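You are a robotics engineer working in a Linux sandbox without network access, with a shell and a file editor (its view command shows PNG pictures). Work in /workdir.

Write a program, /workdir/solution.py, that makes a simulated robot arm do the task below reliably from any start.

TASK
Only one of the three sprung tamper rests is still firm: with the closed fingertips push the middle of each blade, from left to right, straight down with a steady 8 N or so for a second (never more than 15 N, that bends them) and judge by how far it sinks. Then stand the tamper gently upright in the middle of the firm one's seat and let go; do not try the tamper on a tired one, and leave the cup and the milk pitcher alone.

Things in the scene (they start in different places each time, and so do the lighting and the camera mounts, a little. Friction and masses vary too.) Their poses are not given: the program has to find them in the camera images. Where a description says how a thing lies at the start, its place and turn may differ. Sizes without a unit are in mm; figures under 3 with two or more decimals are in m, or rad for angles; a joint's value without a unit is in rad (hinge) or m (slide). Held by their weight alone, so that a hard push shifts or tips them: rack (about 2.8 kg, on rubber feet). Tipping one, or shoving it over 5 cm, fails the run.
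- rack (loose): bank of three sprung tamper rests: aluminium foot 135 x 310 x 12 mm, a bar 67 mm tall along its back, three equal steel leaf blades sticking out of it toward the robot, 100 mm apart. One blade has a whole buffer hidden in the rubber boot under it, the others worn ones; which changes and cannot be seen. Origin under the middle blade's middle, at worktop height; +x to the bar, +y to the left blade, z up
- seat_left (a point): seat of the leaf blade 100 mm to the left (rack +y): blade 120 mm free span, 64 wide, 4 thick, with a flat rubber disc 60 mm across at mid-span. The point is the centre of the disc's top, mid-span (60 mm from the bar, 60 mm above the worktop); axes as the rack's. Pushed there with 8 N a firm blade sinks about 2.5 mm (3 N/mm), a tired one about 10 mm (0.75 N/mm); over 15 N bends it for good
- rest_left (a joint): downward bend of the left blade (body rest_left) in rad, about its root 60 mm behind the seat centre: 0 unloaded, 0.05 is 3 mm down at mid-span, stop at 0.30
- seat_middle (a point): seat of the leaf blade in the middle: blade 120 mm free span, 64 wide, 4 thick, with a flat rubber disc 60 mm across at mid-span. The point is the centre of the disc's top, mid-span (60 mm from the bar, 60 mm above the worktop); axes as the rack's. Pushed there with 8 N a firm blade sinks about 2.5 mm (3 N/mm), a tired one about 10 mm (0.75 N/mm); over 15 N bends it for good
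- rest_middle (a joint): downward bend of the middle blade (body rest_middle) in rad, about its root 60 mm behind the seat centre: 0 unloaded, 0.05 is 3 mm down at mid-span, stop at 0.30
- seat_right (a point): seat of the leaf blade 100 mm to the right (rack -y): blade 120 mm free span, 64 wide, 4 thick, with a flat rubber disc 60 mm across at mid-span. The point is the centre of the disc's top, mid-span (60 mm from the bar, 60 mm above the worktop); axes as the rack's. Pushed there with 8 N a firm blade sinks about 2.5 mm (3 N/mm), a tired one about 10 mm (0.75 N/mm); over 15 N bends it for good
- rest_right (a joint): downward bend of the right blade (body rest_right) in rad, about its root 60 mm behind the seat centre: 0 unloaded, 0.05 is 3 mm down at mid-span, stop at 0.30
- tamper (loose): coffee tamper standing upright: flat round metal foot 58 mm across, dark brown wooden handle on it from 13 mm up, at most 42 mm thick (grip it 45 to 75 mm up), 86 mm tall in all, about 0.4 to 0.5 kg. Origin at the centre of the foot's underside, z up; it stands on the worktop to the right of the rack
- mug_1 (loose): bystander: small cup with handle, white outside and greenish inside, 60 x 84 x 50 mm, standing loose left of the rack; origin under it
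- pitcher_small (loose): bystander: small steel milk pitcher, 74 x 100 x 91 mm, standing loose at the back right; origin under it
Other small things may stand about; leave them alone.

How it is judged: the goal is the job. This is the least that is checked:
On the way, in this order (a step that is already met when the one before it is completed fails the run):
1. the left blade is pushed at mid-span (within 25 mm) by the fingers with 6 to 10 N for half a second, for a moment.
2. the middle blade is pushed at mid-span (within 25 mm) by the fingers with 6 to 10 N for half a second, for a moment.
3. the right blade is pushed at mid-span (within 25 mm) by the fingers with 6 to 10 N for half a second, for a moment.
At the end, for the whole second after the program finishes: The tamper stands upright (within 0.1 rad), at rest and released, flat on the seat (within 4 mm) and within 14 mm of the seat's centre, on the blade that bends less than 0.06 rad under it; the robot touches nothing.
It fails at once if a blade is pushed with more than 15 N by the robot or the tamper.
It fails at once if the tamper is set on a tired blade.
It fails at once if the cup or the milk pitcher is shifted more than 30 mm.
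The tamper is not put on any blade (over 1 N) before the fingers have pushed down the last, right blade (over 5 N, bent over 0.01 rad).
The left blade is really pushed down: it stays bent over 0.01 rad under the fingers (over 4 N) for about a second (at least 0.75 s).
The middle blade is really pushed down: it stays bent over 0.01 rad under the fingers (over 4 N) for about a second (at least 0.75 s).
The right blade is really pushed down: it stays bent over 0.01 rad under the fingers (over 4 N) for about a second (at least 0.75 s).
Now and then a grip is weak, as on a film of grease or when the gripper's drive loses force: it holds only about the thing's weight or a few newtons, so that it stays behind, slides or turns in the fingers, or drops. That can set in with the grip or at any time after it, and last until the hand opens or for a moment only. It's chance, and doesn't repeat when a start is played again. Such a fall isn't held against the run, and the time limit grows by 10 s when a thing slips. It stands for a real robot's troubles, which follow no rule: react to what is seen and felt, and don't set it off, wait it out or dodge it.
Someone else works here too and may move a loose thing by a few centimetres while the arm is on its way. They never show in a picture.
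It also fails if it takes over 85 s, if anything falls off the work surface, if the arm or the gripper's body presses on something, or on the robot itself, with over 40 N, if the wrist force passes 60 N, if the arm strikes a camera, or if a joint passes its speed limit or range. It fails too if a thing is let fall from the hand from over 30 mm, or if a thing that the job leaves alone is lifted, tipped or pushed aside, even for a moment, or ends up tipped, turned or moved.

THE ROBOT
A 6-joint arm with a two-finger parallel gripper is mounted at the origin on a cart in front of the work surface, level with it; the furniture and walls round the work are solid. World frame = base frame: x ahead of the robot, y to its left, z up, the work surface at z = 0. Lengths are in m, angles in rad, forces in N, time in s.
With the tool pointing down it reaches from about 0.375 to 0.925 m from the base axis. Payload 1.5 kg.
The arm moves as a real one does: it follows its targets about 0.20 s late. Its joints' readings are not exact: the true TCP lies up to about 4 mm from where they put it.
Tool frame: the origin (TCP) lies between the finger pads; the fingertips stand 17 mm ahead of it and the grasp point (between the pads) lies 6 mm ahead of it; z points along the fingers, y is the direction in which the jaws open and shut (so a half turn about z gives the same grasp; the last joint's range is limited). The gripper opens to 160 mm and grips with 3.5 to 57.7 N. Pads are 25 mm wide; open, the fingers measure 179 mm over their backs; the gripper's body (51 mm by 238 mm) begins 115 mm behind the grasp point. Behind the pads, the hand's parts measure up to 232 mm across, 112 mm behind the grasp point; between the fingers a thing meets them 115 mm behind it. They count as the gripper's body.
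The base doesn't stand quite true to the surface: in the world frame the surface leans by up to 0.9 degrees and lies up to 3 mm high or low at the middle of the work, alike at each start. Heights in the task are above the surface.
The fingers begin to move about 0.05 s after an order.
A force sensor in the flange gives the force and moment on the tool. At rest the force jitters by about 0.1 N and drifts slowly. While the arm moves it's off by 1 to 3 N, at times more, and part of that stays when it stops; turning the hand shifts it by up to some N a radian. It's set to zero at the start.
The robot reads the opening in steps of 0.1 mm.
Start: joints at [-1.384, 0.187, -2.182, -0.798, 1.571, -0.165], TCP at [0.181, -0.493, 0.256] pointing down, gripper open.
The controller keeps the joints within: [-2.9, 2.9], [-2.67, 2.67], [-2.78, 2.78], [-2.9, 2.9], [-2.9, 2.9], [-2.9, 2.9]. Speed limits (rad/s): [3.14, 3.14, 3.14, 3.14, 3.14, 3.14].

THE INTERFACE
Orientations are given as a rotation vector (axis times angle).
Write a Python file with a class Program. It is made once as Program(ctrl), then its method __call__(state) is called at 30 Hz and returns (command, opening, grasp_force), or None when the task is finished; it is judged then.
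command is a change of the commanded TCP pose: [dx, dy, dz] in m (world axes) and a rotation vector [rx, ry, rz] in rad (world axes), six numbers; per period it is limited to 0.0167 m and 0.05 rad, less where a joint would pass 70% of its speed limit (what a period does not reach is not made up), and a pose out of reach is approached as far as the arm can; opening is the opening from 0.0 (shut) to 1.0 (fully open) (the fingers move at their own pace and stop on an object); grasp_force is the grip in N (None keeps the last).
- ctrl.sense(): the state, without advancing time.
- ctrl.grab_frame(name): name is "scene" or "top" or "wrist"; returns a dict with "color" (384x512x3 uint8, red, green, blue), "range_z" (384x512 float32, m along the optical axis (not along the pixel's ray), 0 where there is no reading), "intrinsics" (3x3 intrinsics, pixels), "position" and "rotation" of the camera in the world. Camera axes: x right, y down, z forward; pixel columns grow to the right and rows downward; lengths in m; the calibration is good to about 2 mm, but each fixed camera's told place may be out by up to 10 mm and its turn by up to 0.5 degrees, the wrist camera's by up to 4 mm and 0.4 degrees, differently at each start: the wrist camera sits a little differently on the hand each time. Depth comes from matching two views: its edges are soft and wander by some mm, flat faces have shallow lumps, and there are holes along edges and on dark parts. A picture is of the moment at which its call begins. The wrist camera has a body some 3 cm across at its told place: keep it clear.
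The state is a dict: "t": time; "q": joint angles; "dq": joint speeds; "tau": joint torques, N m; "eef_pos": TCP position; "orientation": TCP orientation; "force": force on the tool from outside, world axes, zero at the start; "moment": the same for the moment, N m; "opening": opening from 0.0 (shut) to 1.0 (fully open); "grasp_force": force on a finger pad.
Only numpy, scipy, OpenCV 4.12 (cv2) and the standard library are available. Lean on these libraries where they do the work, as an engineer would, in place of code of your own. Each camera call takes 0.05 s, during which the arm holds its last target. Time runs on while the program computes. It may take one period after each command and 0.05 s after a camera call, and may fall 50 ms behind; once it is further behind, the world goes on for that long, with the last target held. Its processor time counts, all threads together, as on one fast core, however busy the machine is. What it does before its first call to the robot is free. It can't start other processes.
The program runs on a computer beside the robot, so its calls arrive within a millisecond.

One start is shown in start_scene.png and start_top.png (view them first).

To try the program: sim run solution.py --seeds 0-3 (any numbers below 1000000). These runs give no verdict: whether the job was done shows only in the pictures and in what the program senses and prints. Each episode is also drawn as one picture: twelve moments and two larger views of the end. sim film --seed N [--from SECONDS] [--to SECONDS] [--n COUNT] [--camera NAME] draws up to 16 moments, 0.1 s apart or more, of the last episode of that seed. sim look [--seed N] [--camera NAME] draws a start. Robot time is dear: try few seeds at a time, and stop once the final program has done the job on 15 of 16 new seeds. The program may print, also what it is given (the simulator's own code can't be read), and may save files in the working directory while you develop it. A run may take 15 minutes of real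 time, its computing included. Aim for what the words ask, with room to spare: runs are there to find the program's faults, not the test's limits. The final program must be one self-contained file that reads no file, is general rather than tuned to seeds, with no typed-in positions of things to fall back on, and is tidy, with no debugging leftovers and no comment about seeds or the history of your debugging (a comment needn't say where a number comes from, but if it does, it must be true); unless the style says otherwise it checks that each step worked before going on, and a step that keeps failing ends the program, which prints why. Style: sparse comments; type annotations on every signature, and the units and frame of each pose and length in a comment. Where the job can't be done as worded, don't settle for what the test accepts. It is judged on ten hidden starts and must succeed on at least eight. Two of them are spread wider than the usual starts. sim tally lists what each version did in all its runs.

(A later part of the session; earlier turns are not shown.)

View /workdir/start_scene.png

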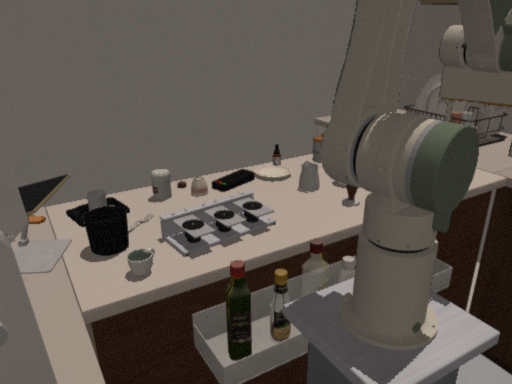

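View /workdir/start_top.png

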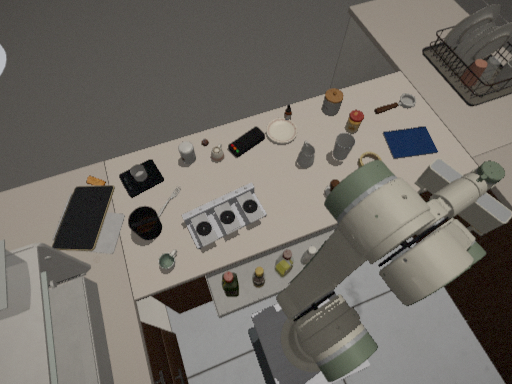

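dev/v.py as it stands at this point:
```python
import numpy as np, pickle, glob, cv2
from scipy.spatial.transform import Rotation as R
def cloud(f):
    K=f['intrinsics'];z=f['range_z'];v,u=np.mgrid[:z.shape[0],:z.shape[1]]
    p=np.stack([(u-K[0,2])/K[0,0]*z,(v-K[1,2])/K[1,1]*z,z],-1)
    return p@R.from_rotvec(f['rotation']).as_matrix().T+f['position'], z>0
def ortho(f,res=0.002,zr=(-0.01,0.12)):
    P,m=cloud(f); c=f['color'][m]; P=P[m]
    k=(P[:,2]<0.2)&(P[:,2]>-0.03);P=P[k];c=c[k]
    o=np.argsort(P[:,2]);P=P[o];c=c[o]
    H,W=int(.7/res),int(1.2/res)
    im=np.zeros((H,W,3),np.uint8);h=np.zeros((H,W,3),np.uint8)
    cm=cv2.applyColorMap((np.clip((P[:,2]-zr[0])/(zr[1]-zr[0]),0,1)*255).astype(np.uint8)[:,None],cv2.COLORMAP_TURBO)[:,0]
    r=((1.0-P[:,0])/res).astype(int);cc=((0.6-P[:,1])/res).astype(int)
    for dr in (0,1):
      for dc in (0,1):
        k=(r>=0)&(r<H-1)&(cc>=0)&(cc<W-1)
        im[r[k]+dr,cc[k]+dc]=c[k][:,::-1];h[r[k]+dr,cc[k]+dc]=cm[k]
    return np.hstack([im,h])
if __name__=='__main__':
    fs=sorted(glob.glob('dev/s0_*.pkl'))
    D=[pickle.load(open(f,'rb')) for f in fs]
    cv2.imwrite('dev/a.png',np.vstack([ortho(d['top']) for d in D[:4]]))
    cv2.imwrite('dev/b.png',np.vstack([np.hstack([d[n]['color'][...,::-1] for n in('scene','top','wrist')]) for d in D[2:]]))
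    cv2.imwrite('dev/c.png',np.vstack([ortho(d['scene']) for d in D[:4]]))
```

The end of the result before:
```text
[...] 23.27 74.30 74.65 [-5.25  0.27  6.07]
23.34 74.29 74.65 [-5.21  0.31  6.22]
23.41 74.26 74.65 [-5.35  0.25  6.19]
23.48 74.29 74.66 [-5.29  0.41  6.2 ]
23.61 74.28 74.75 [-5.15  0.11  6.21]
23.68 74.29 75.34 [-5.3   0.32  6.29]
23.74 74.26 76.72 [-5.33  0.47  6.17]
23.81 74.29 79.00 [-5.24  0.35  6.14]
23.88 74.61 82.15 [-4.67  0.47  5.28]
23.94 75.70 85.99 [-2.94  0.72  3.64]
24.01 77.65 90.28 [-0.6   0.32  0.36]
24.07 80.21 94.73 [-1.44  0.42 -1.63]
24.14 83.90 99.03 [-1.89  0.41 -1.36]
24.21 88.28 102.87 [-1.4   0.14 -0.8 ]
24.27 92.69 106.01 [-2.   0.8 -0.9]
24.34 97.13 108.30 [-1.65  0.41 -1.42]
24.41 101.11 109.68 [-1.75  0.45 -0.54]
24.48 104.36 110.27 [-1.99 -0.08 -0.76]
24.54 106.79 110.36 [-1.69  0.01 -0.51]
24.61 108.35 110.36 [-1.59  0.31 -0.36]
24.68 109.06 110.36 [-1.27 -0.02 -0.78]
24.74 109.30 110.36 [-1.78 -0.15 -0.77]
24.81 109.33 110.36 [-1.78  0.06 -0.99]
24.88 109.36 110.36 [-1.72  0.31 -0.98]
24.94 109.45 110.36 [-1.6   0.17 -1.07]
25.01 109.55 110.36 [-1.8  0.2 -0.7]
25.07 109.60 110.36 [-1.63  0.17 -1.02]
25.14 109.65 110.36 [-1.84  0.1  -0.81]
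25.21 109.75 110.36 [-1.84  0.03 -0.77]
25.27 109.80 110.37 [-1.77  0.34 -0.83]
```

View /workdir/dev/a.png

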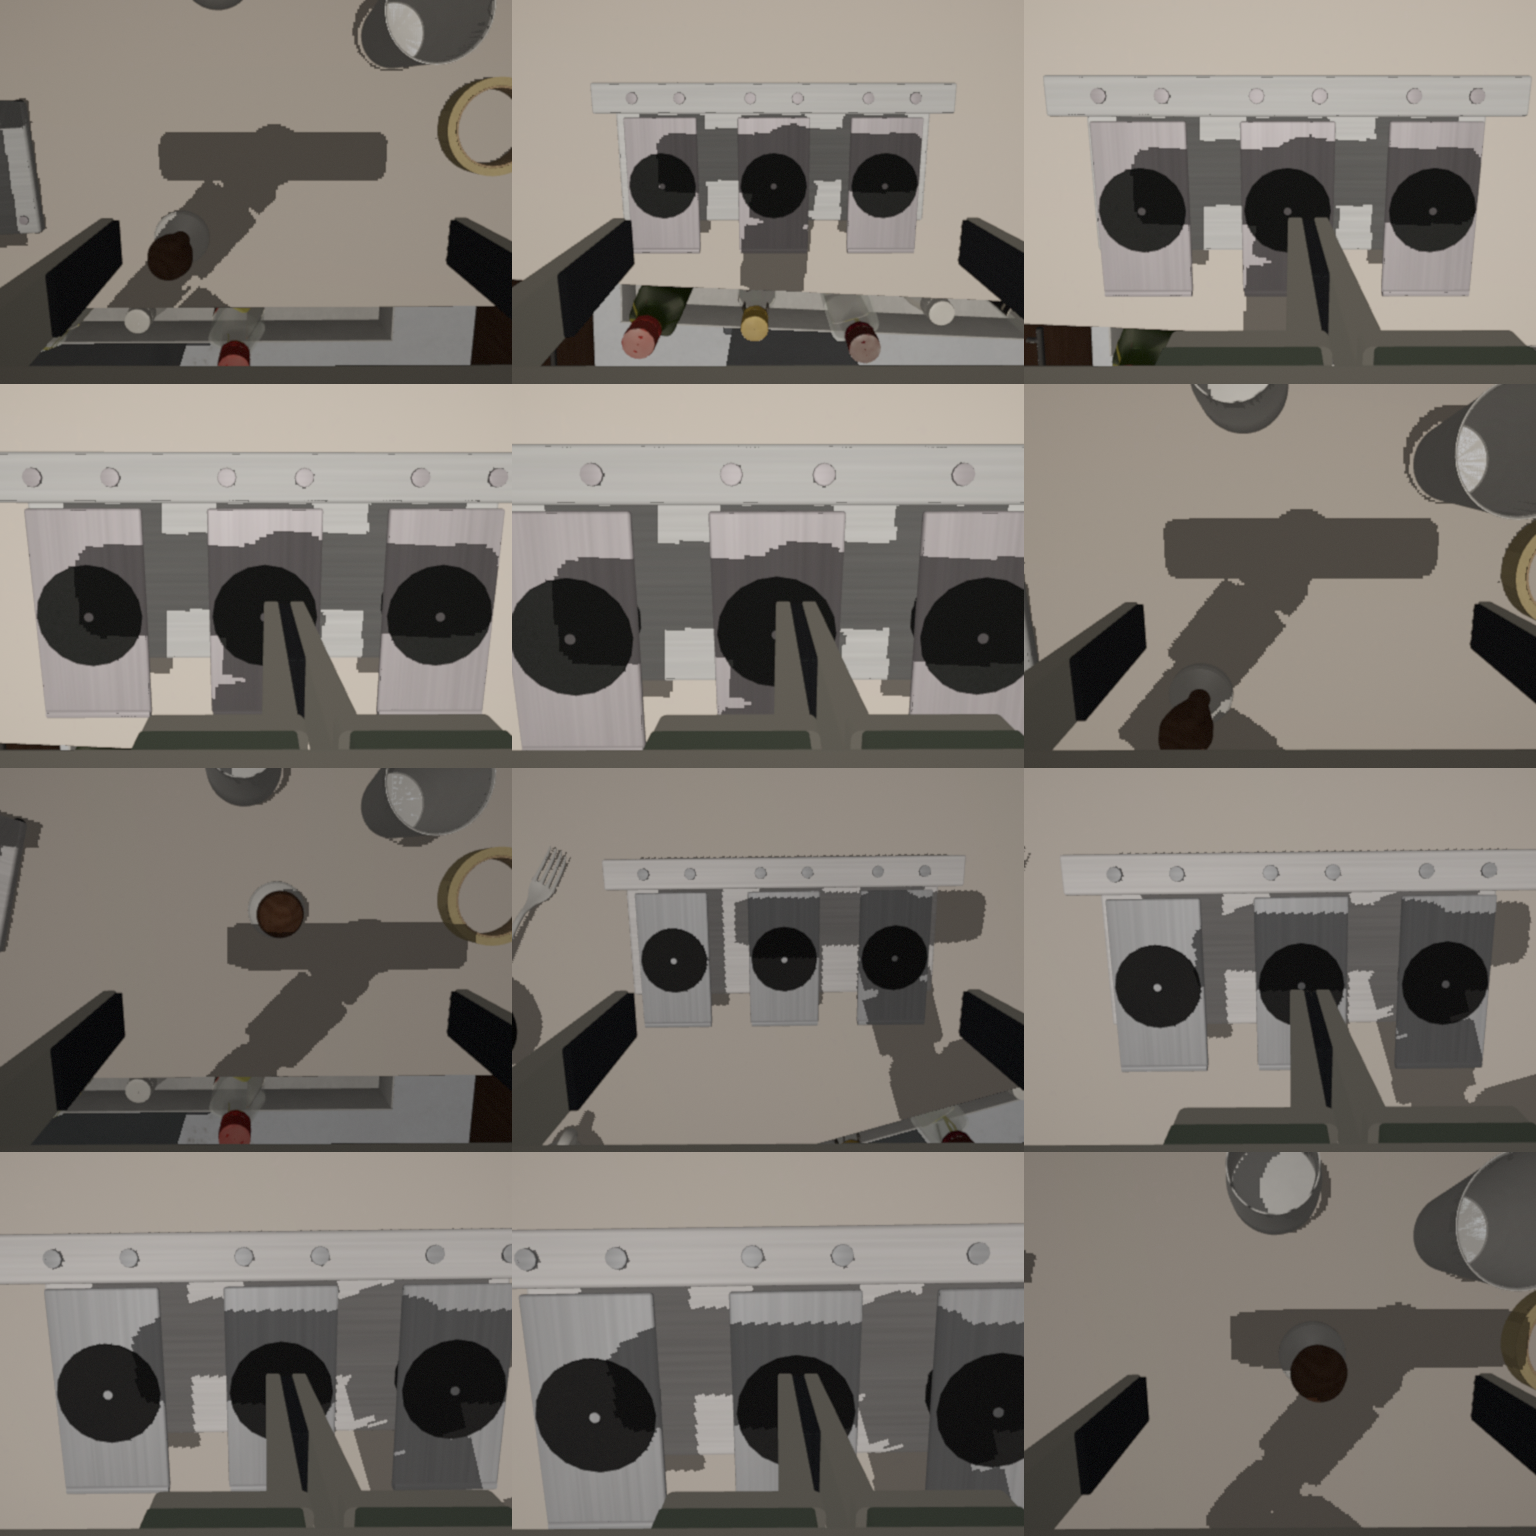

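```bash
cd /workdir; cat > dev/v2.py <<'E'
import sys; sys.path.insert(0,'dev')
from v import *
fs=sorted(glob.glob('dev/s1_*.pkl'))
rows=[];pl=np.full((500,2048,3),255,np.uint8);j=0
for f in fs:
    log,fr=pickle.load(open(f,'rb'))
    r=[]
    for k in ('t','t2','r','r2'):
        w=fr[k]['wrist'];P,m=cloud(w)
        cm=cv2.applyColorMap((np.clip((P[...,2]+.01)/.11,0,1)*255).astype(np.uint8),cv2.COLORMAP_TURBO);cm[~m]=0
        r.append(cm)
        if k[0]=='t':
            c=w['color'].astype(float);b=(c[...,0]>1.35*c[...,1]+2)&(c[...,0]<110)&m&(P[...,2]>.0)&(P[...,2]<.1)
            top=P[b&(P[...,2]>.075)];cx=np.median(top,0);print(cx,np.percentile(c[b],[5,50,95],axis=0).round(),b.sum())
            n=m&(np.hypot(*(P[...,:2]-cx[:2]).transpose(2,0,1))<.045)
            for p,bb in zip(P[n],b[n]):
                pl[int(np.clip(450-p[2]*4500,0,499)),int(j*512+256+(p[0]-cx[0])*4500)]=(0,0,255) if bb else (0,0,0)
            j+=1
        else:
            g=w['color'].mean(2);d=m&(g<40)&(abs(P[...,2]-.06)<.015);print('disc z',np.percentile(P[d][:,2],[10,50,90]),'table',np.median(P[m&(abs(P[...,2])<.008)][:,2]))
    rows.append(np.hstack(r))
cv2.imwrite('dev/a.png',np.vstack(rows+[pl]))
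D=[pickle.load(open(f,'rb')) for f in sorted(glob.glob('dev/s0_*.pkl'))]
cv2.imwrite('dev/b.png',np.hstack([cv2.resize(np.clip(D[i]['scene']['color'][150:220,320:380,::-1]*1.8,0,255).astype(np.uint8),None,fx=8,fy=8,interpolation=cv2.INTER_CUBIC) for i in (0,2,3)]))
E
python3 dev/v2.py
```

View /workdir/dev/a.png

View /workdir/dev/b.png

```text
[ 0.43543648 -0.24525076  0.0879533 ] [[23. 10.  5.]
 [28. 16. 11.]
 [61. 24. 20.]] 1607
[ 0.44112493 -0.24699199  0.0867471 ] [[23. 12.  6.]
 [27. 17. 11.]
 [31. 21. 15.]] 1734
disc z [0.06341816 0.06461163 0.06576209] table 0.0032967299201774325
disc z [0.06380854 0.06492664 0.06601093] table 0.0038517402796897082
[ 0.53331493 -0.3413627   0.08487148] [[32.  9.  7.]
 [50. 31. 21.]
 [95. 54. 48.]] 2410
[ 0.53528128 -0.3404936   0.08558285] [[23. 13.  6.]
 [27. 17. 11.]
 [31. 20. 15.]] 1782
disc z [0.06083559 0.06196207 0.06303047] table 0.0016725919954330426
disc z [0.06143373 0.06242348 0.06341333] table 0.0015445856774974898
```

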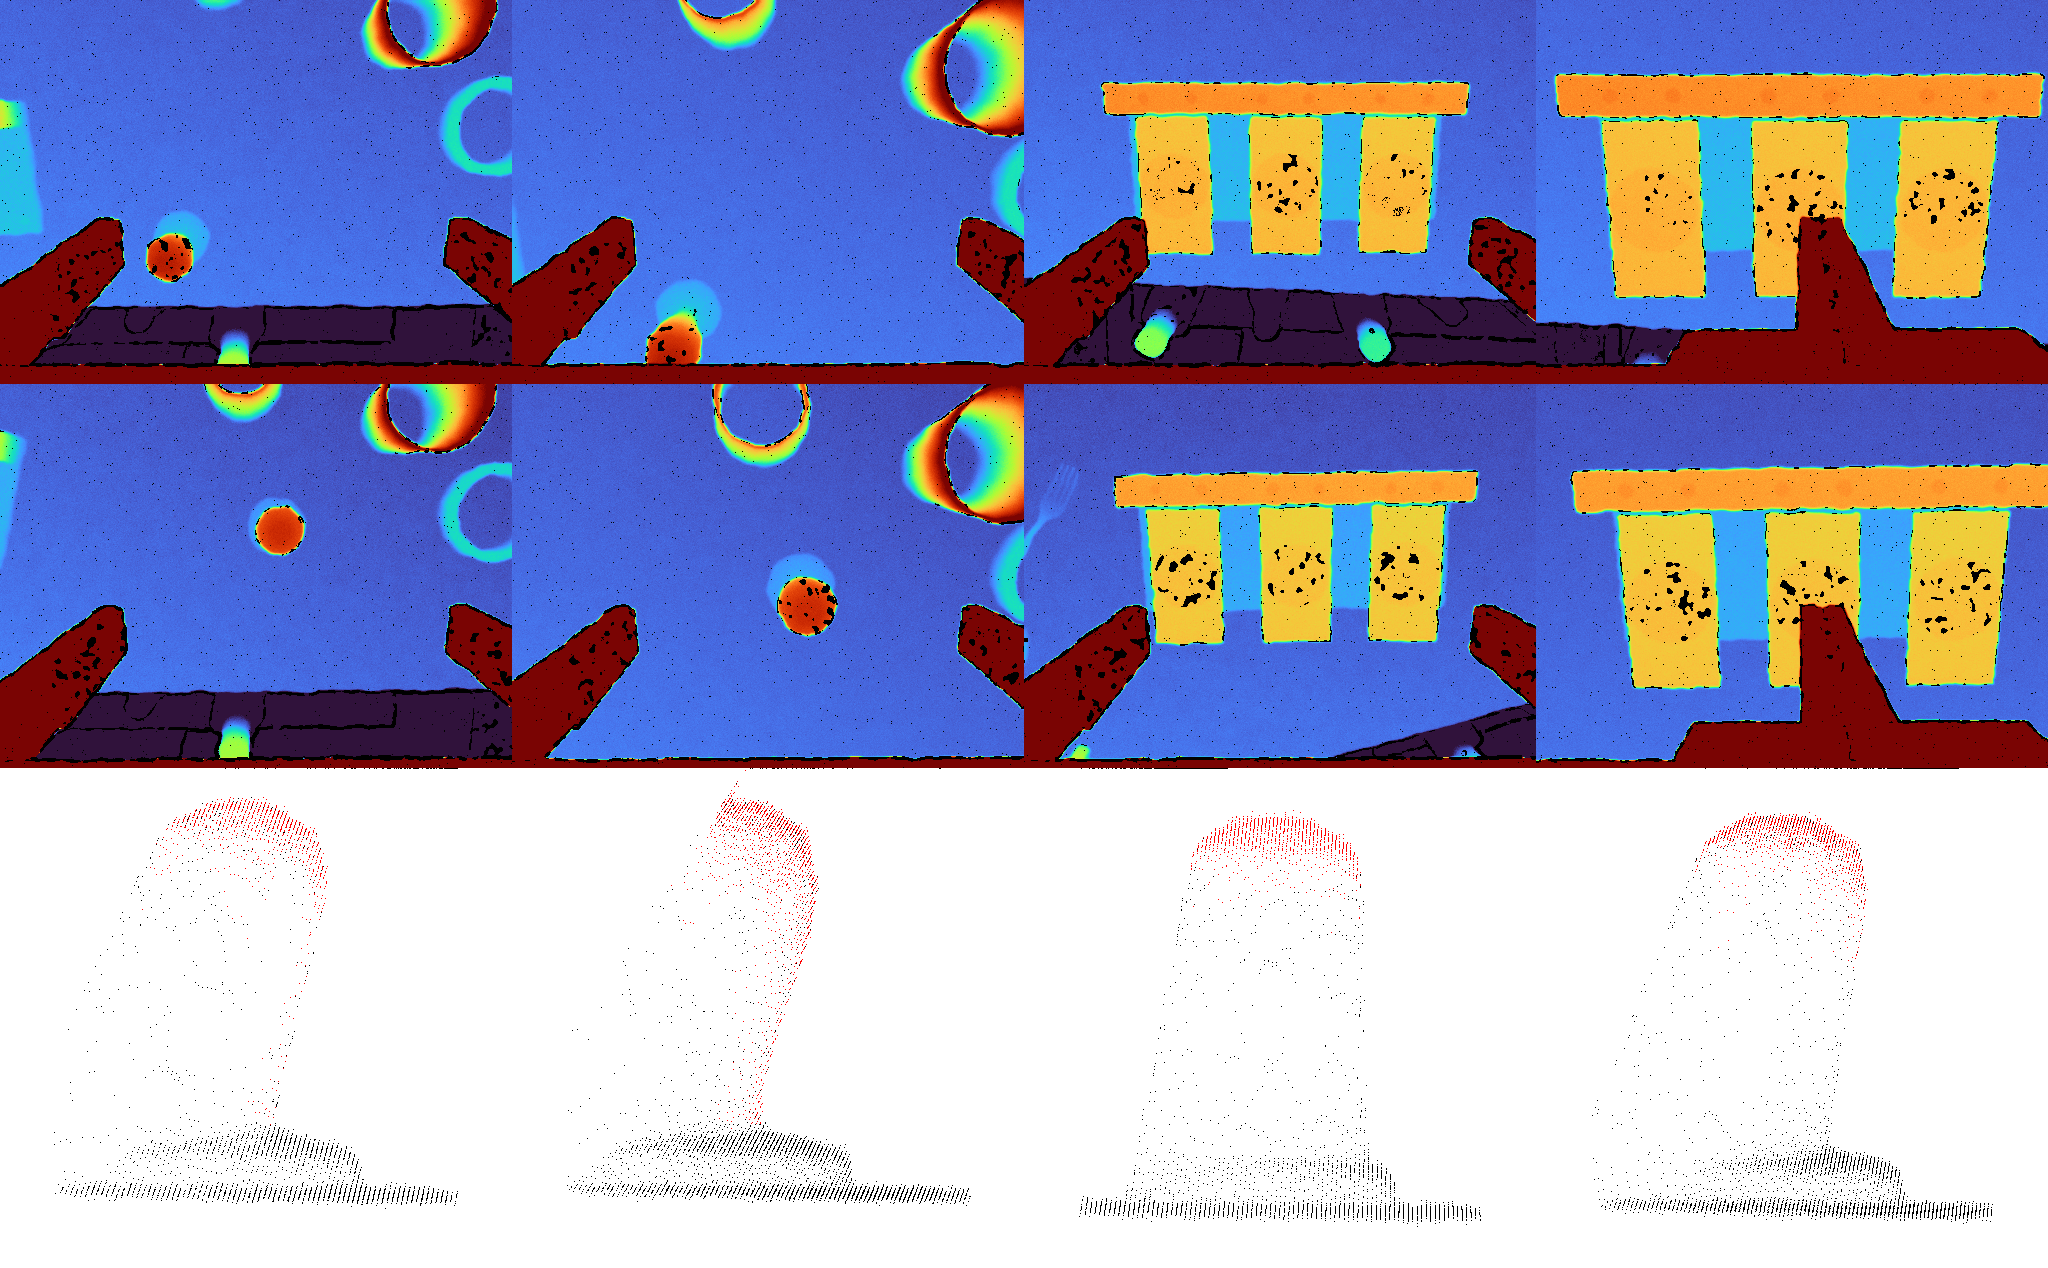

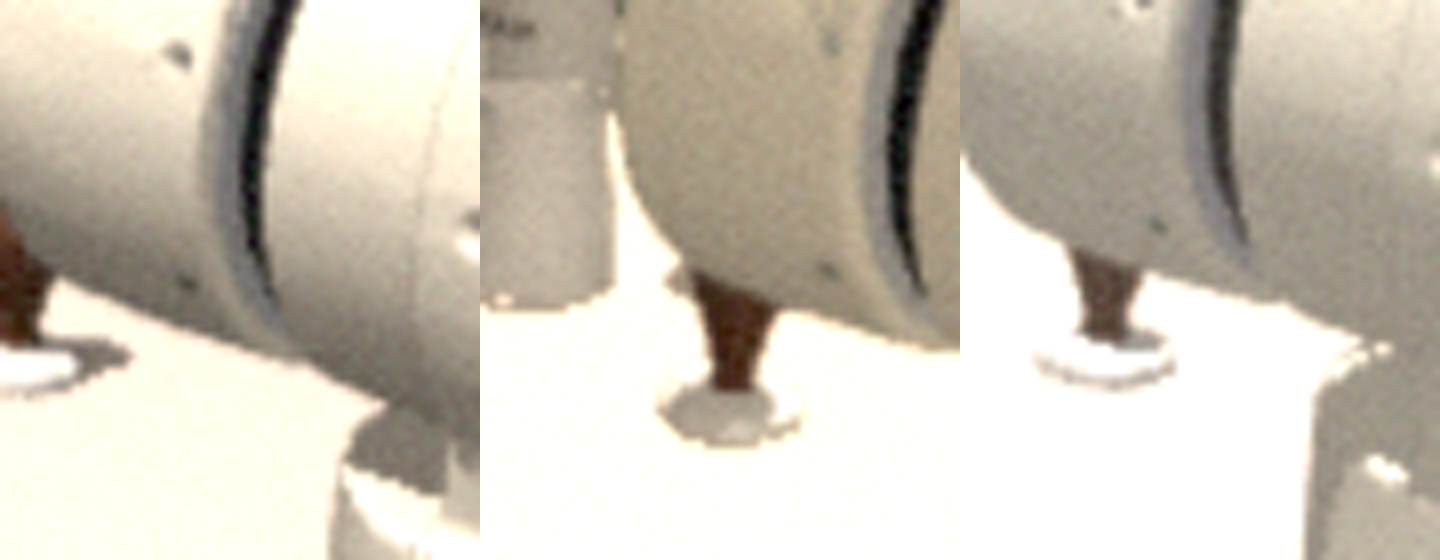

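```bash
cd /workdir; cat > solution.py <<'E'
"""Press the three tamper rests, then stand the tamper on the firm one.

Lengths are in m, angles in rad, forces in N and times in s. Positions are in the world (base)
frame unless a comment says otherwise. The tool always points down; its yaw is the heading of its
x axis about world z.
"""
from __future__ import annotations

from dataclasses import dataclass
from itertools import permutations
from typing import Any, Callable, Generator, Optional

import cv2
import numpy as np
from scipy.spatial import cKDTree
from scipy.spatial.transform import Rotation

Array = np.ndarray
Steps = Generator[Array, None, Any]  # yields one TCP pose change per control period

DT = 1 / 30  # s
UP = np.array([0.0, 0.0, 1.0])

# Robot, m, tool frame.
FINGERTIP = 0.017  # ahead of the TCP
FINGER_THICKNESS = 0.010
MAX_OPENING = 0.160
REACH = (0.385, 0.90)  # m from the base axis
SURVEY_HEIGHT = 0.27  # m, world z of the TCP for an overview

# Rack, m, rack frame.
SEAT_Y = {"left": 0.1, "middle": 0.0, "right": -0.1}
SEAT_HEIGHT = 0.060
SEAT_RADIUS = 0.030
BAR_HEIGHT = 0.067
RACK_LOW = np.array([-0.060, -0.165])  # corners of its outline
RACK_HIGH = np.array([0.095, 0.165])

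# Tamper, m, heights above the underside of its foot.
TAMPER_HEIGHT = 0.086
FOOT_RADIUS = 0.029
KNOB_WIDTH = 0.042
GRIP_HEIGHT = 0.058  # of the TCP
GRIP_OPENING = 0.090
GRIP_FORCE = 35.0  # N

PRESS_FORCE = 8.0  # N
PRESS_TIME = 1.2  # s
FIRM_SINK = 0.005  # m at PRESS_FORCE; a firm blade sinks less, a tired one more
PRESS_OFFSET = 0.005  # m toward the blade's tip, as a bent blade bears on the pads' inner edge
CREEP = 0.005  # m/s, when feeling for a contact
CLEARANCE = 0.015  # m, kept round the carried tamper
SLIP_LIMIT = 0.005  # m that the tamper may shift in the hand
SEAT_TOLERANCE = 0.008  # m from the seat's centre


class Failure(Exception):
    """A step kept failing; the program ends."""


def heading(yaw: float) -> Rotation:
    return Rotation.from_euler("z", yaw)


def tool_down(yaw: float) -> Rotation:
    return heading(yaw) * Rotation.from_euler("x", np.pi)


def at_height(point: Array, z: float) -> Array:
    return np.array([point[0], point[1], z])


def apart(a: Array, b: Array) -> Array:
    """Horizontal distance, m."""
    return np.linalg.norm(a[..., :2] - b[..., :2], axis=-1)


@dataclass
class Rack:
    centre: Array  # m, world: top of the middle seat
    yaw: float  # rad about world z

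    def to_world(self, x: float, y: float) -> Array:
        """World point, at seat height, of (x, y) in m in the rack frame."""
        return self.centre + heading(self.yaw).apply([x, y, 0.0])

    def seat(self, name: str) -> Array:
        return self.to_world(0.0, SEAT_Y[name])

    def distance(self, points: Array) -> Array:
        """Horizontal distance in m of world points from the rack's outline, 0 inside it."""
        local = heading(-self.yaw).apply(points - self.centre)[..., :2]
        return np.linalg.norm(local - np.clip(local, RACK_LOW, RACK_HIGH), axis=-1)


class View:
    """A camera frame with the world position (m) of each pixel, NaN where there is no depth."""

    def __init__(self, frame: dict) -> None:
        self.color = frame["color"]
        self.intrinsics = np.asarray(frame["intrinsics"])
        self.origin = np.asarray(frame["position"])
        self.axes = Rotation.from_rotvec(frame["rotation"]).as_matrix()
        depth = np.where(frame["range_z"] > 0, frame["range_z"], np.nan)
        rows, cols = np.indices(depth.shape)
        pixels = np.stack([cols, rows, np.ones_like(cols)], -1)
        rays = pixels @ (self.axes @ np.linalg.inv(self.intrinsics)).T
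        self.points = self.origin + rays * depth[..., None]

    def rectify(self, image: Array, corner: Array, size: int, cell: float) -> Array:
        """Resample onto a level grid of `cell` m from world point `corner`: x by column, y by row."""
        grid = np.column_stack([[cell, 0, 0], [0, cell, 0], corner - self.origin])
        return cv2.warpPerspective(image, self.intrinsics @ self.axes.T @ grid, (size, size),
                                   flags=cv2.INTER_LINEAR | cv2.WARP_INVERSE_MAP)

    def things(self, floor: float) -> Array:
        """World points of what stands on the worktop and rises above world z = `floor`."""
        points = self.points[::2, ::2].reshape(-1, 3)
        return points[(points[:, 2] > floor) & (points[:, 2] < 0.19)]

    def voids(self) -> Array:
        """World points at worktop level where the camera sees that there is no worktop."""
        points = self.points[::3, ::3].reshape(-1, 3)
        rays = points[points[:, 2] < -0.06] - self.origin
        return self.origin - rays * (self.origin[2] / rays[:, 2:])


def match_seats(view: View, guess: Rack, shift: float, turn: float,
                cell: float) -> tuple[Rack, float]:
    """Best row of three dark discs within `shift` m and `turn` rad of the guess.

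    The score is the number of disc outlines seen, from 0 to 3.
    """
    reach = int(shift / cell)
    half = reach + int((SEAT_Y["left"] + SEAT_RADIUS) / cell) + 4
    corner = guess.centre - np.array([half, half, 0]) * cell
    size = 2 * half + 1
    # The logarithm gives a disc the same contrast in shadow as in light.
    grey = np.log(view.color.mean(2, dtype=np.float32) + 4)
    flat = cv2.GaussianBlur(view.rectify(grey, corner, size, cell), (0, 0), 0.8)
    hand = (view.points[..., 2] > guess.centre[2] + 0.016).astype(np.uint8)
    seen = 1 - cv2.dilate(hand, np.ones((7, 7), np.uint8))
    seen = cv2.erode(view.rectify(seen, corner, size, cell), np.ones((5, 5), np.uint8))
    gy, gx = np.gradient(flat)
    weight = seen / np.maximum(np.hypot(gx, gy), 0.2)

    radius = SEAT_RADIUS / cell
    span = int(radius) + 3
    y, x = np.mgrid[-span:span + 1, -span:span + 1]
    r = np.maximum(np.hypot(x, y), 1)
    ring = np.exp(-0.5 * ((r - radius) / 0.7) ** 2)
    ring /= ring.sum()
    rim = cv2.filter2D(gx * weight, -1, ring * x / r) + cv2.filter2D(gy * weight, -1, ring * y / r)

    best, best_score = guess, -np.inf
    turns = np.linspace(-turn, turn, 2 * int(turn * SEAT_Y["left"] / cell) + 3)
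    for yaw in guess.yaw + turns[np.argsort(np.abs(turns))]:
        across = np.array([-np.sin(yaw), np.cos(yaw)]) / cell
        total = sum(cv2.getRectSubPix(rim, (2 * reach + 1,) * 2, tuple(half + across * seat_y))
                    for seat_y in SEAT_Y.values())
        _, score, _, (col, row) = cv2.minMaxLoc(total)
        if score > best_score + 0.005:
            offset = np.array([col - reach, row - reach, 0]) * cell
            best, best_score = Rack(guess.centre + offset, yaw), score
    return best, best_score


def refine_rack(view: View, guess: Rack, discs: float) -> Optional[Rack]:
    """The rack in a wrist view, or None unless `discs` disc outlines' worth of it are seen."""
    rack, _ = match_seats(view, guess, 0.048, 0.3, 0.002)
    points = view.points[::2, ::2].reshape(-1, 3)
    points = points[np.abs(points[:, 2] - guess.centre[2]) < 0.012]
    on_seat = np.any([apart(points, rack.seat(name)) < 0.024 for name in SEAT_Y], axis=0)
    if on_seat.sum() < 50:
        return None
    rack = Rack(at_height(rack.centre, np.median(points[on_seat, 2])), rack.yaw)
    rack, score = match_seats(view, rack, 0.008, 0.05, 0.001)
    return rack if score > discs else None


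def wooden_parts(view: View) -> list[Array]:
    """World points of each dark brown blob above the worktop."""
    color = cv2.blur(view.color.astype(np.float32), (3, 3)) + 0.5
    color /= np.percentile(color[::8, ::8], 70, axis=(0, 1))
    red, green, blue = np.moveaxis(color, -1, 0)
    brown = (red > 1.2 * green) & (red < 2.3 * green) & (red > 1.35 * blue) & (green < 0.6)
    brown = cv2.morphologyEx(brown.astype(np.uint8), cv2.MORPH_OPEN, np.ones((5, 5), np.uint8))
    count, labels, stats, _ = cv2.connectedComponentsWithStats(brown)
    raised = view.points[..., 2] > 0.01
    parts = [view.points[(labels == i) & raised] for i in range(1, count)
             if stats[i, cv2.CC_STAT_AREA] > 300]
    return [part for part in parts if len(part) > 200]


def find_knob(view: View, near: Array, within: float) -> Optional[Array]:
    """World position of the top of the tamper's handle, at most `within` m sideways of `near`."""
    knobs = []
    for part in wooden_parts(view):
        top = np.percentile(part[:, 2], 95)
        dome = part[np.abs(part[:, 2] - top) < 0.008, :2]
        centre, sides, _ = cv2.minAreaRect(dome.astype(np.float32))
        if 0.022 < min(sides) and max(sides) < 0.050:
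            knobs.append(np.array([*centre, top]))
    knobs = [knob for knob in knobs if apart(knob, near) < within]
    return min(knobs, key=lambda knob: apart(knob, near), default=None)


def nearest(points: Array, others: Array) -> Array:
    """Horizontal distance in m from each point to the nearest of the others."""
    return cKDTree(others[:, :2]).query(points[:, :2], distance_upper_bound=0.1)[0]


def grasp_yaw(things: Array, knob: Array, preferred: float) -> float:
    """Tool yaw near the preferred one that leaves the open fingers room."""
    things = things[apart(things, knob) > FOOT_RADIUS + 0.006]
    yaws = preferred + np.radians([0, 20, -20, 40, -40, 60, -60, 80, -80])
    side = GRIP_OPENING / 2 + FINGER_THICKNESS / 2
    fingers = np.array([knob + heading(yaw).apply([0, y, 0]) for yaw in yaws for y in (-side, side)])
    room = nearest(fingers, things).reshape(-1, 2).min(1)
    return float(yaws[np.argmax(np.minimum(room, 0.035))])


def sample_path(corners: list[Array]) -> Array:
    """Points about 5 mm apart along a polyline."""
    return np.vstack([np.linspace(a, b, int(apart(a, b) / 0.005) + 2)
                      for a, b in zip(corners, corners[1:])])


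def plan_route(start: Array, rack: Rack, seat: str, things: Array,
               voids: Array) -> tuple[list[Array], float]:
    """Waypoints round the rack to a spot beside the seat, and the world z for the tamper's foot.

    The route keeps over bare worktop, so that a tamper that slips does not land on a tired blade.
    """
    margin = FOOT_RADIUS + CLEARANCE
    (front, right), (back, left) = RACK_LOW - margin, RACK_HIGH + margin
    corners = [rack.to_world(x, y) for x in (front, back) for y in (right, left)]
    spots = [rack.to_world(x, SEAT_Y[seat]) for x in (front, back)]
    if seat != "middle":
        spots.append(rack.to_world(0.0, left if seat == "left" else right))
    things = things[(rack.distance(things) > 0.025) & (apart(things, start) > 0.05)]
    routes = [[*via, spot] for n in range(3) for via in permutations(corners, n) for spot in spots]
    paths = [sample_path([start, *route, rack.seat(seat)]) for route in routes]
    points = np.vstack(paths)
    radius = np.hypot(points[:, 0], points[:, 1])
    cost = (1 + 12 * (rack.distance(points) < FOOT_RADIUS + 0.005)
            + 40 * (nearest(points, things) < margin + 0.005)
            + 40 * (nearest(points, voids) < FOOT_RADIUS + 0.005)
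            + 1000 * ((radius < REACH[0]) | (radius > REACH[1])))
    best = int(np.argmin(np.add.reduceat(cost, np.cumsum([0] + [len(p) for p in paths[:-1]]))))
    beneath = things[nearest(things, paths[best]) < margin, 2]
    bar = rack.centre[2] - SEAT_HEIGHT + BAR_HEIGHT
    return routes[best], beneath.max(initial=bar) + CLEARANCE


class Program:
    def __init__(self, ctrl: Any) -> None:
        self.ctrl = ctrl
        self.state = ctrl.sense()
        self.target = np.array(self.state["eef_pos"])  # m, world: commanded TCP position
        self.attitude = Rotation.from_rotvec(self.state["orientation"])  # commanded, world
        self.yaw = 0.0  # rad, commanded
        self.opening = MAX_OPENING  # m, commanded
        self.grip = GRIP_FORCE
        self.held = np.zeros(3)  # m, tool frame: top of the handle when it was gripped
        self.held_width = 0.0  # m
        self.rack = Rack(np.zeros(3), 0.0)
        self.things = np.empty((0, 3))  # m, world
        self.voids = np.empty((0, 3))  # m, world
        self.steps = self.run()

    def __call__(self, state: dict) -> Optional[tuple[Array, float, float]]:
        self.state = state
        try:
            command = next(self.steps)
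        except StopIteration:
            return None
        except Failure as failure:
            self.say(f"giving up: {failure}")
            return None
        return command, self.opening / MAX_OPENING, self.grip

    def say(self, text: str) -> None:
        print(f"{self.state['t']:5.1f} s  {text}")

    @property
    def tcp(self) -> Array:
        return np.array(self.state["eef_pos"])

    @property
    def force(self) -> Array:
        return np.array(self.state["force"])

    @property
    def width(self) -> float:
        return self.state["opening"] * MAX_OPENING

    @property
    def worktop(self) -> float:
        """World z of the worktop at the rack, m."""
        return self.rack.centre[2] - SEAT_HEIGHT

    def look(self, camera: str = "wrist") -> View:
        return View(self.ctrl.grab_frame(camera))

    # Motion

    def step(self, shift: Array, turn: Optional[Array] = None) -> Steps:
        """One period: shift (m) and turn (rotation vector) the target, both in world axes."""
        turn = np.zeros(3) if turn is None else turn
        self.target = self.target + shift
        self.attitude = Rotation.from_rotvec(turn) * self.attitude
        yield np.concatenate([shift, turn])

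    def wait(self, duration: float, velocity: Array = np.zeros(3)) -> Steps:
        """Hold still, or drift at `velocity` (m/s, world); returns the mean force."""
        forces = []
        for _ in range(round(duration / DT)):
            yield from self.step(velocity * DT)
            forces.append(self.force)
        return np.mean(forces, axis=0)

    def settle(self) -> Steps:
        yield from self.wait(0.3)
        for _ in range(20):
            if np.abs(self.state["dq"]).max() < 0.006:
                break
            yield from self.wait(DT)
        self.target = self.tcp
        self.attitude = Rotation.from_rotvec(self.state["orientation"])

    def move(self, goal: Array, yaw: Optional[float] = None, speed: float = 0.25,
             stop: Optional[Callable[[], bool]] = None, settle: bool = True) -> Steps:
        """Go straight to `goal` at a mean `speed` in m/s; returns False if `stop` cut it short."""
        self.yaw = self.yaw if yaw is None else yaw
        shift = goal - self.target
        turn = (tool_down(self.yaw) * self.attitude.inv()).as_rotvec()
        length = np.linalg.norm(shift)
        duration = max(length / speed, np.linalg.norm(turn) / 0.8, 2.5 * np.sqrt(length), 0.2)
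        progress = (1 - np.cos(np.linspace(0, np.pi, round(duration / DT) + 1))) / 2
        for share in np.diff(progress):
            if stop is not None and stop():
                yield from self.settle()
                return False
            yield from self.step(shift * share, turn * share)
        if settle:
            yield from self.settle()
        return True

    def rise(self, z: float) -> Steps:
        if self.target[2] < z:
            yield from self.move(at_height(self.target, z), settle=False)

    def pushed(self, limit: float) -> Callable[[], bool]:
        """A test for whether the force has changed by over `limit` N from now."""
        before = self.force
        return lambda: np.linalg.norm(self.force - before) > limit

    def set_fingers(self, opening: float) -> Steps:
        self.opening = opening
        yield from self.wait(0.2)
        for _ in range(30):
            before = self.width
            yield from self.wait(0.1)
            if abs(self.width - before) < 0.0003:
                break

    # The rack

    def find_rack(self) -> Steps:
        middle_of_reach = Rack(np.array([np.mean(REACH), 0.0, SEAT_HEIGHT]), 0.0)
        for camera in ("top", "scene") * 2:
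            view = self.look(camera)
            guess, score = match_seats(view, middle_of_reach, 0.35, 0.9, 0.003)
            if score < 1.3:
                continue
            self.things, self.voids = view.things(0.035), view.voids()
            above = at_height(guess.centre, SURVEY_HEIGHT)
            # Bow the way outward, clear of the inner limit of reach.
            via = (self.target + above) / 2
            via[:2] *= max(1.0, (REACH[0] + 0.08) / np.hypot(*via[:2]))
            yield from self.move(via, (guess.yaw + np.arctan2(via[1], via[0])) / 2, settle=False)
            yield from self.move(above, guess.yaw)
            view = self.look()
            rack = refine_rack(view, guess, 1.8)
            if rack is not None:
                self.rack = rack
                self.voids = np.vstack([self.voids, view.voids()])
                return
        raise Failure("the rack was not found")

    def hover(self, place: Callable[[], Array]) -> Steps:
        """Go to a TCP position that depends on the rack, and follow the rack if it has moved."""
        for _ in range(4):
            yield from self.move(place(), self.rack.yaw)
            rack = refine_rack(self.look(), self.rack, 0.6)
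            if rack is None:
                yield from self.rise(SURVEY_HEIGHT)
                yield from self.find_rack()
                continue
            self.rack = rack
            if apart(place(), self.tcp) < 0.004:
                return
        raise Failure("the rack cannot be pinned down")

    def press(self, name: str) -> Steps:
        """Push a blade with PRESS_FORCE; returns how far it sank in m, or None if it went wrong."""
        def above(gap: float) -> Array:
            return self.rack.to_world(-PRESS_OFFSET, SEAT_Y[name]) + (FINGERTIP + gap) * UP

        yield from self.hover(lambda: above(0.04))
        yield from self.move(above(0.011), speed=0.05, stop=self.pushed(5.0))
        zero = yield from self.wait(0.4, -CREEP * UP)
        trace = []  # (TCP z, upward force)
        stiffness, steady, peak = None, [], 0.0
        for _ in range(round(10 / DT)):
            load = self.force - zero
            peak = max(peak, load[2])
            if load[2] > 12 or self.tcp[2] < above(-0.02)[2] or len(steady) * DT >= PRESS_TIME:
                break
            if load[2] > 1 or trace:
                trace.append((self.tcp[2], load[2]))
            if stiffness is None and load[2] > PRESS_FORCE / 2 and len(trace) > 3:
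                stiffness = np.clip(-np.polyfit(*np.transpose(trace), 1)[0], 700, 5000)  # N/m
            if stiffness is None:
                velocity = -CREEP * UP
            else:
                velocity = np.clip(2.0 * (load[2] - PRESS_FORCE) / stiffness, -CREEP, CREEP) * UP
            if trace:  # yield sideways, so that friction does not slant the push
                velocity[:2] = np.clip(0.0003 * load[:2], -0.001, 0.001)
            on_target = abs(load[2] - PRESS_FORCE) < (1.2 if steady else 0.5)
            steady = steady + [(self.tcp[2], load[2], np.hypot(*load[:2]))] if on_target else []
            yield from self.step(velocity * DT)
        yield from self.move(above(0.04), settle=False)
        if len(steady) * DT < PRESS_TIME:
            self.say(f"{name} blade: no steady push (peak {peak:.1f} N)")
            return None
        z, push, sideways = np.mean(steady, axis=0)
        heights, loads = np.transpose(trace)
        sink = np.polyfit(loads, heights, 1)[1] - z
        self.say(f"{name} blade sinks {sink * 1e3:.1f} mm under {push:.1f} N "
                 f"(peak {peak:.1f} N, sideways {sideways:.1f} N)")
        return sink * PRESS_FORCE / push

    def find_firm_seat(self) -> Steps:
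        self.opening = 0.0
        for _ in range(2):
            firm = []
            for name in SEAT_Y:
                sink = yield from self.press(name)
                if sink is None:
                    sink = yield from self.press(name)
                if sink is None:
                    raise Failure(f"the {name} blade cannot be pushed steadily")
                if sink < FIRM_SINK:
                    firm.append(name)
            if len(firm) == 1:
                return firm[0]
        raise Failure(f"{len(firm)} blades feel firm, not one")

    # The tamper

    def on_seat(self, knob: Array) -> Optional[str]:
        """The seat that the tamper stands on, if any."""
        for name in SEAT_Y:
            seat = self.rack.seat(name)
            if apart(knob, seat) < 0.045 and abs(knob[2] - TAMPER_HEIGHT - seat[2]) < 0.012:
                return name
        return None

    def find_tamper(self, expected: Array) -> Steps:
        """Search round a world point; returns the top of the handle and what stands about."""
        self.opening = MAX_OPENING
        yield from self.rise(SURVEY_HEIGHT - 0.08)
        for dx, dy in ((0, 0), (0.12, 0), (0, -0.15), (-0.1, 0), (0, 0.15)):
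            spot = at_height(expected + [dx, dy, 0], SURVEY_HEIGHT + 0.03)
            spot[:2] *= np.clip(np.hypot(*spot[:2]), REACH[0] + 0.03, 0.8) / np.hypot(*spot[:2])
            yield from self.move(spot, 0.0)
            view = self.look()
            knob = find_knob(view, expected, 0.3)
            if knob is None:
                continue
            if abs(knob[2] - TAMPER_HEIGHT - self.worktop) < 0.015 or self.on_seat(knob):
                return knob, view.things(self.worktop + 0.025)
        raise Failure("no standing tamper was found")

    def in_hand(self) -> Optional[Array]:
        """Top of the handle in m in the tool frame, if it is seen between or below the fingers."""
        knob = find_knob(self.look(), self.tcp, 0.04)
        if knob is None:
            return None
        return Rotation.from_rotvec(self.state["orientation"]).inv().apply(knob - self.tcp)

    def dropped(self) -> bool:
        return self.width < self.held_width - 0.004

    def still_held(self) -> bool:
        knob = self.in_hand()
        return (not self.dropped() and knob is not None
                and np.linalg.norm(knob - self.held) < SLIP_LIMIT)

    def grasp(self, knob: Array, things: Array) -> Steps:
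        """Close the fingers on the handle; returns whether it is gripped."""
        yaw = grasp_yaw(things[things[:, 2] > knob[2] - 0.06], knob, self.rack.yaw)
        self.opening = GRIP_OPENING
        for height in (0.045, GRIP_HEIGHT - TAMPER_HEIGHT):  # of the TCP above the knob
            for _ in range(3):
                guard = self.pushed(8.0) if height < 0 else None
                if not (yield from self.move(knob + height * UP, yaw, 0.08 if guard else 0.25, guard)):
                    return False
                knob = find_knob(self.look(), knob, 0.08)
                if knob is None or (height < 0 and apart(knob, self.tcp) > 0.02):
                    return False
                if apart(knob, self.tcp) < 0.004:
                    break
            else:
                return False
        yield from self.set_fingers(0.0)
        held = self.in_hand()
        if held is None or abs(self.width - KNOB_WIDTH) > 0.007 or abs(held[0]) > 0.008:
            yield from self.set_fingers(GRIP_OPENING)
            return False
        self.held, self.held_width = held, self.width
        return True

    def set_down(self, surface: float) -> Steps:
        """Lower the tamper onto what lies at world z = `surface`, and let go once that bears it."""
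        for _ in range(3):
            if self.dropped():
                break
            knob = self.in_hand()
            knob = self.held if knob is None else knob
            gap = self.tcp[2] - knob[2] - TAMPER_HEIGHT - surface
            if gap > 0.008:
                speed = 0.04 if gap > 0.03 else 0.008
                guard = self.pushed(3.5)
                if not (yield from self.move(self.tcp - (gap - 0.006) * UP, None, speed, guard)):
                    continue
                gap = 0.006
            zero = yield from self.wait(0.2)
            lowest = self.tcp[2] - max(gap, 0.0) - 0.012
            while self.force[2] - zero[2] < 3.0 and self.tcp[2] > lowest and not self.dropped():
                yield from self.step(-0.8 * CREEP * DT * UP)
            yield from self.settle()
            knob = self.in_hand()
            if knob is None or self.tcp[2] - knob[2] - TAMPER_HEIGHT - surface < 0.008:
                self.say(f"set down with {self.force[2] - zero[2]:.1f} N")
                break
        else:
            raise Failure("the tamper cannot be set down")
        yield from self.set_fingers(GRIP_OPENING)

    def carry(self, seat: str, things: Array) -> Steps:
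        """Take the gripped tamper to the seat and release it, or put it down if it slips."""
        start = self.tcp
        support = start[2] - self.held[2] - TAMPER_HEIGHT  # world z of what it stands on
        route, foot = plan_route(start, self.rack, seat, np.vstack([self.things, things]), self.voids)
        if apart(start, self.rack.seat(seat)) < 0.045:
            route = []
        height = start[2] + foot - support
        legs = [(start + 0.012 * UP, None), (at_height(start, height), None)]
        legs += [(at_height(point, height), self.rack.yaw) for point in route]
        for goal, yaw in legs:
            yield from self.move(goal, yaw, 0.18, self.dropped)
            if not self.still_held():
                self.say("the tamper has slipped")
                yield from self.set_down(support if yaw is None else self.worktop)
                return

        def over_seat() -> Array:
            offset = tool_down(self.rack.yaw).apply(self.held)
            return at_height(self.rack.seat(seat) - offset, height)

        beside = self.tcp
        blocked = self.pushed(9.0)
        if not (yield from self.move(over_seat(), self.rack.yaw, 0.12,
                                     lambda: self.dropped() or blocked())):
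            self.say("the tamper slipped or struck something on its way to the seat")
            if not self.dropped():
                yield from self.move(beside, speed=0.1)
            yield from self.set_down(self.worktop if route else support)
            return
        yield from self.hover(over_seat)
        yield from self.set_down(self.rack.centre[2])

    def is_placed(self, seat: str) -> Steps:
        """Withdraw, and check that the tamper stands in the middle of the seat."""
        yield from self.move(self.target + 0.085 * UP, speed=0.1)
        view = self.look()
        self.rack = refine_rack(view, self.rack, 0.6) or self.rack
        centre = self.rack.seat(seat)
        knob = find_knob(view, centre, 0.045)
        if knob is None:
            return False
        off, rise = apart(knob, centre), knob[2] - TAMPER_HEIGHT - centre[2]
        self.say(f"tamper is {off * 1e3:.1f} mm off the seat's centre, {rise * 1e3:+.1f} mm in height")
        return off < SEAT_TOLERANCE and abs(rise) < 0.006

    def run(self) -> Steps:
        yield from self.find_rack()
        seat = yield from self.find_firm_seat()
        expected = self.rack.centre + [0.0, -0.35, 0.0]  # somewhere right of the rack
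        for _ in range(5):
            knob, things = yield from self.find_tamper(expected)
            if (yield from self.grasp(knob, things)):
                yield from self.carry(seat, things)
                if (yield from self.is_placed(seat)):
                    self.say(f"done: the tamper stands on the {seat} seat")
                    return
            else:
                self.say("no good grasp")
            expected = self.tcp
        raise Failure("the tamper could not be stood on its seat")
E
cat > dev/t1.py <<'E'
import sys; sys.path.insert(0,'.')
from solution import *
import pickle,glob,time
for f in sorted(glob.glob('dev/s0_*.pkl')):
    d=pickle.load(open(f,'rb'))
    for c in('top','scene'):
        t=time.time();v=View(d[c]);r,s=match_seats(v,Rack(np.array([.64,0,.06]),0),.35,.9,.003);print(c,r,round(s,2),round(time.time()-t,3))
        if c=='top':
          for seat in SEAT_Y:
            t=time.time();ro,h=plan_route(np.array([.5,-.3,.06]),r,seat,v.things(.035),v.voids());print('   ',seat,[heading(-r.yaw).apply(p-r.centre)[:2].round(2).tolist() for p in ro],round(h,3),round(time.time()-t,3))
for f in sorted(glob.glob('dev/s1_*.pkl')):
    log,fr=pickle.load(open(f,'rb'))
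    st=fr['r']['st'];g=Rack(at_height(st['eef_pos']+[.02,-.02,0],.06),Rotation.from_rotvec(st['orientation']).as_euler('ZYX')[0]+.1)
    for k in fr:
        t=time.time();v=View(fr[k]['wrist'])
        if k[0]=='t':print(k,find_knob(v,fr[k]['st']['eef_pos'],.3),len(wooden_parts(v)),time.time()-t)
        else:
            r=refine_rack(v,g,.6);print(k,r,round(time.time()-t,3),match_seats(v,r,.008,.05,.001)[1], find_knob(v,g.centre,.5))
E
python3 dev/t1.py
```

```text
top Rack(centre=array([0.574, 0.009, 0.06 ]), yaw=np.float64(-0.2612903225806451)) 2.85 0.038
    left [[-0.1, -0.21], [-0.1, 0.1]] 0.082 0.013
    middle [[-0.1, -0.21], [-0.1, 0.0]] 0.082 0.01
    right [[0.0, -0.21]] 0.082 0.012
scene Rack(centre=array([0.544, 0.024, 0.06 ]), yaw=np.float64(-0.2612903225806451)) 2.74 0.029
top Rack(centre=array([0.481, 0.048, 0.06 ]), yaw=np.float64(0.058064516129032295)) 2.86 0.025
    left [[0.14, -0.21], [0.14, 0.21], [-0.0, 0.21]] 0.082 0.014
    middle [[0.14, -0.21], [0.14, -0.0]] 0.082 0.01
    right [[0.14, -0.21], [0.0, -0.21]] 0.082 0.013
scene Rack(centre=array([0.487, 0.06 , 0.06 ]), yaw=np.float64(0.058064516129032295)) 2.78 0.023
top Rack(centre=array([0.457, 0.081, 0.06 ]), yaw=np.float64(0.2612903225806452)) 2.79 0.026
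    left [[0.14, -0.21], [0.14, 0.21], [-0.0, 0.21]] 0.082 0.014
    middle [[0.14, -0.21], [0.14, -0.0]] 0.082 0.013
    right [[0.0, -0.21]] 0.082 0.015
scene Rack(centre=array([0.463, 0.075, 0.06 ]), yaw=np.float64(0.2612903225806452)) 2.74 0.025
top Rack(centre=array([0.589, 0.075, 0.06 ]), yaw=np.float64(-0.29032258064516125)) 2.82 0.031
    left [[-0.1, -0.21], [-0.1, 0.1]] 0.082 0.016
    middle [[-0.1, -0.21], [-0.1, -0.0]] 0.082 0.011
    right [[0.0, -0.21]] 0.082 0.015
scene Rack(centre=array([0.568, 0.072, 0.06 ]), yaw=np.float64(-0.29032258064516125)) 2.55 0.024
top Rack(centre=array([0.529, 0.003, 0.06 ]), yaw=np.float64(-0.14516129032258063)) 2.85 0.021
    left [[-0.1, -0.21], [-0.1, 0.1]] 0.082 0.011
    middle [[-0.1, -0.21], [-0.1, 0.0]] 0.082 0.01
    right [[-0.0, -0.21]] 0.082 0.015
scene Rack(centre=array([0.544, 0.006, 0.06 ]), yaw=np.float64(-0.11612903225806448)) 2.73 0.024
top Rack(centre=array([0.592, 0.054, 0.06 ]), yaw=np.float64(-0.2612903225806451)) 2.87 0.025
    left [[-0.1, -0.21], [-0.1, 0.1]] 0.082 0.015
    middle [[-0.1, -0.21], [-0.1, 0.0]] 0.082 0.011
    right [[0.0, -0.21]] 0.082 0.014
scene Rack(centre=array([0.604, 0.057, 0.06 ]), yaw=np.float64(-0.23225806451612907)) 2.63 0.024
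t [ 0.43252715 -0.24232909  0.09203948] 1 0.018613338470458984
r Rack(centre=array([0.47423638, 0.05886902, 0.06462322]), yaw=np.float64(0.04777269287695673)) 0.029 2.7458488941192627 None
r2 Rack(centre=array([0.47523638, 0.05886902, 0.06504982]), yaw=np.float64(0.04777269287695673)) 0.026 2.4789879322052 None
h1 Rack(centre=array([0.47523638, 0.05786902, 0.06511279]), yaw=np.float64(0.04777269287695673)) 0.025 1.5978705883026123 None
p1 Rack(centre=array([0.47623638, 0.05786902, 0.06473078]), yaw=np.float64(0.05402269287695674)) 0.026 1.1768410205841064 None
h0 Rack(centre=array([0.47523638, 0.05786902, 0.06532076]), yaw=np.float64(0.04777269287695673)) 0.028 2.4729936122894287 None
p0 Rack(centre=array([0.47623638, 0.05786902, 0.06524744]), yaw=np.float64(0.056106026210290066)) 0.028 1.933451533317566 None
h-1 Rack(centre=array([0.47523638, 0.05786902, 0.06555077]), yaw=np.float64(0.04777269287695673)) 0.028 1.6050238609313965 None
p-1 Rack(centre=array([0.47623638, 0.05786902, 0.06546497]), yaw=np.float64(0.04777269287695673)) 0.026 1.427661657333374 None
t2 [ 0.43902907 -0.2428766   0.09206337] 1 0.01185297966003418
t [ 0.53231251 -0.34180456  0.08847562] 2 0.011285543441772461
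r Rack(centre=array([0.57521172, 0.07686074, 0.06204565]), yaw=np.float64(-0.28544567416935684)) 0.025 2.843700885772705 None
r2 Rack(centre=array([0.57521172, 0.07686074, 0.06244647]), yaw=np.float64(-0.28544567416935684)) 0.026 2.5423998832702637 None
h1 Rack(centre=array([0.57621172, 0.07586074, 0.06227769]), yaw=np.float64(-0.28544567416935684)) 0.026 1.6543718576431274 None
p1 Rack(centre=array([0.57621172, 0.07586074, 0.06216839]), yaw=np.float64(-0.29377900750269015)) 0.025 1.1444472074508667 None
h0 Rack(centre=array([0.57621172, 0.07686074, 0.06271837]), yaw=np.float64(-0.28544567416935684)) 0.028 2.5257930755615234 None
p0 Rack(centre=array([0.57621172, 0.07586074, 0.06277461]), yaw=np.float64(-0.28544567416935684)) 0.027 2.2087392807006836 None
h-1 Rack(centre=array([0.57521172, 0.07686074, 0.06322839]), yaw=np.float64(-0.28544567416935684)) 0.025 1.6576218605041504 None
p-1 Rack(centre=array([0.57521172, 0.07686074, 0.06321038]), yaw=np.float64(-0.2750290075026901)) 0.026 1.4879200458526611 None
t2 [ 0.5328663  -0.34229279  0.08874275] 1 0.010492563247680664
```

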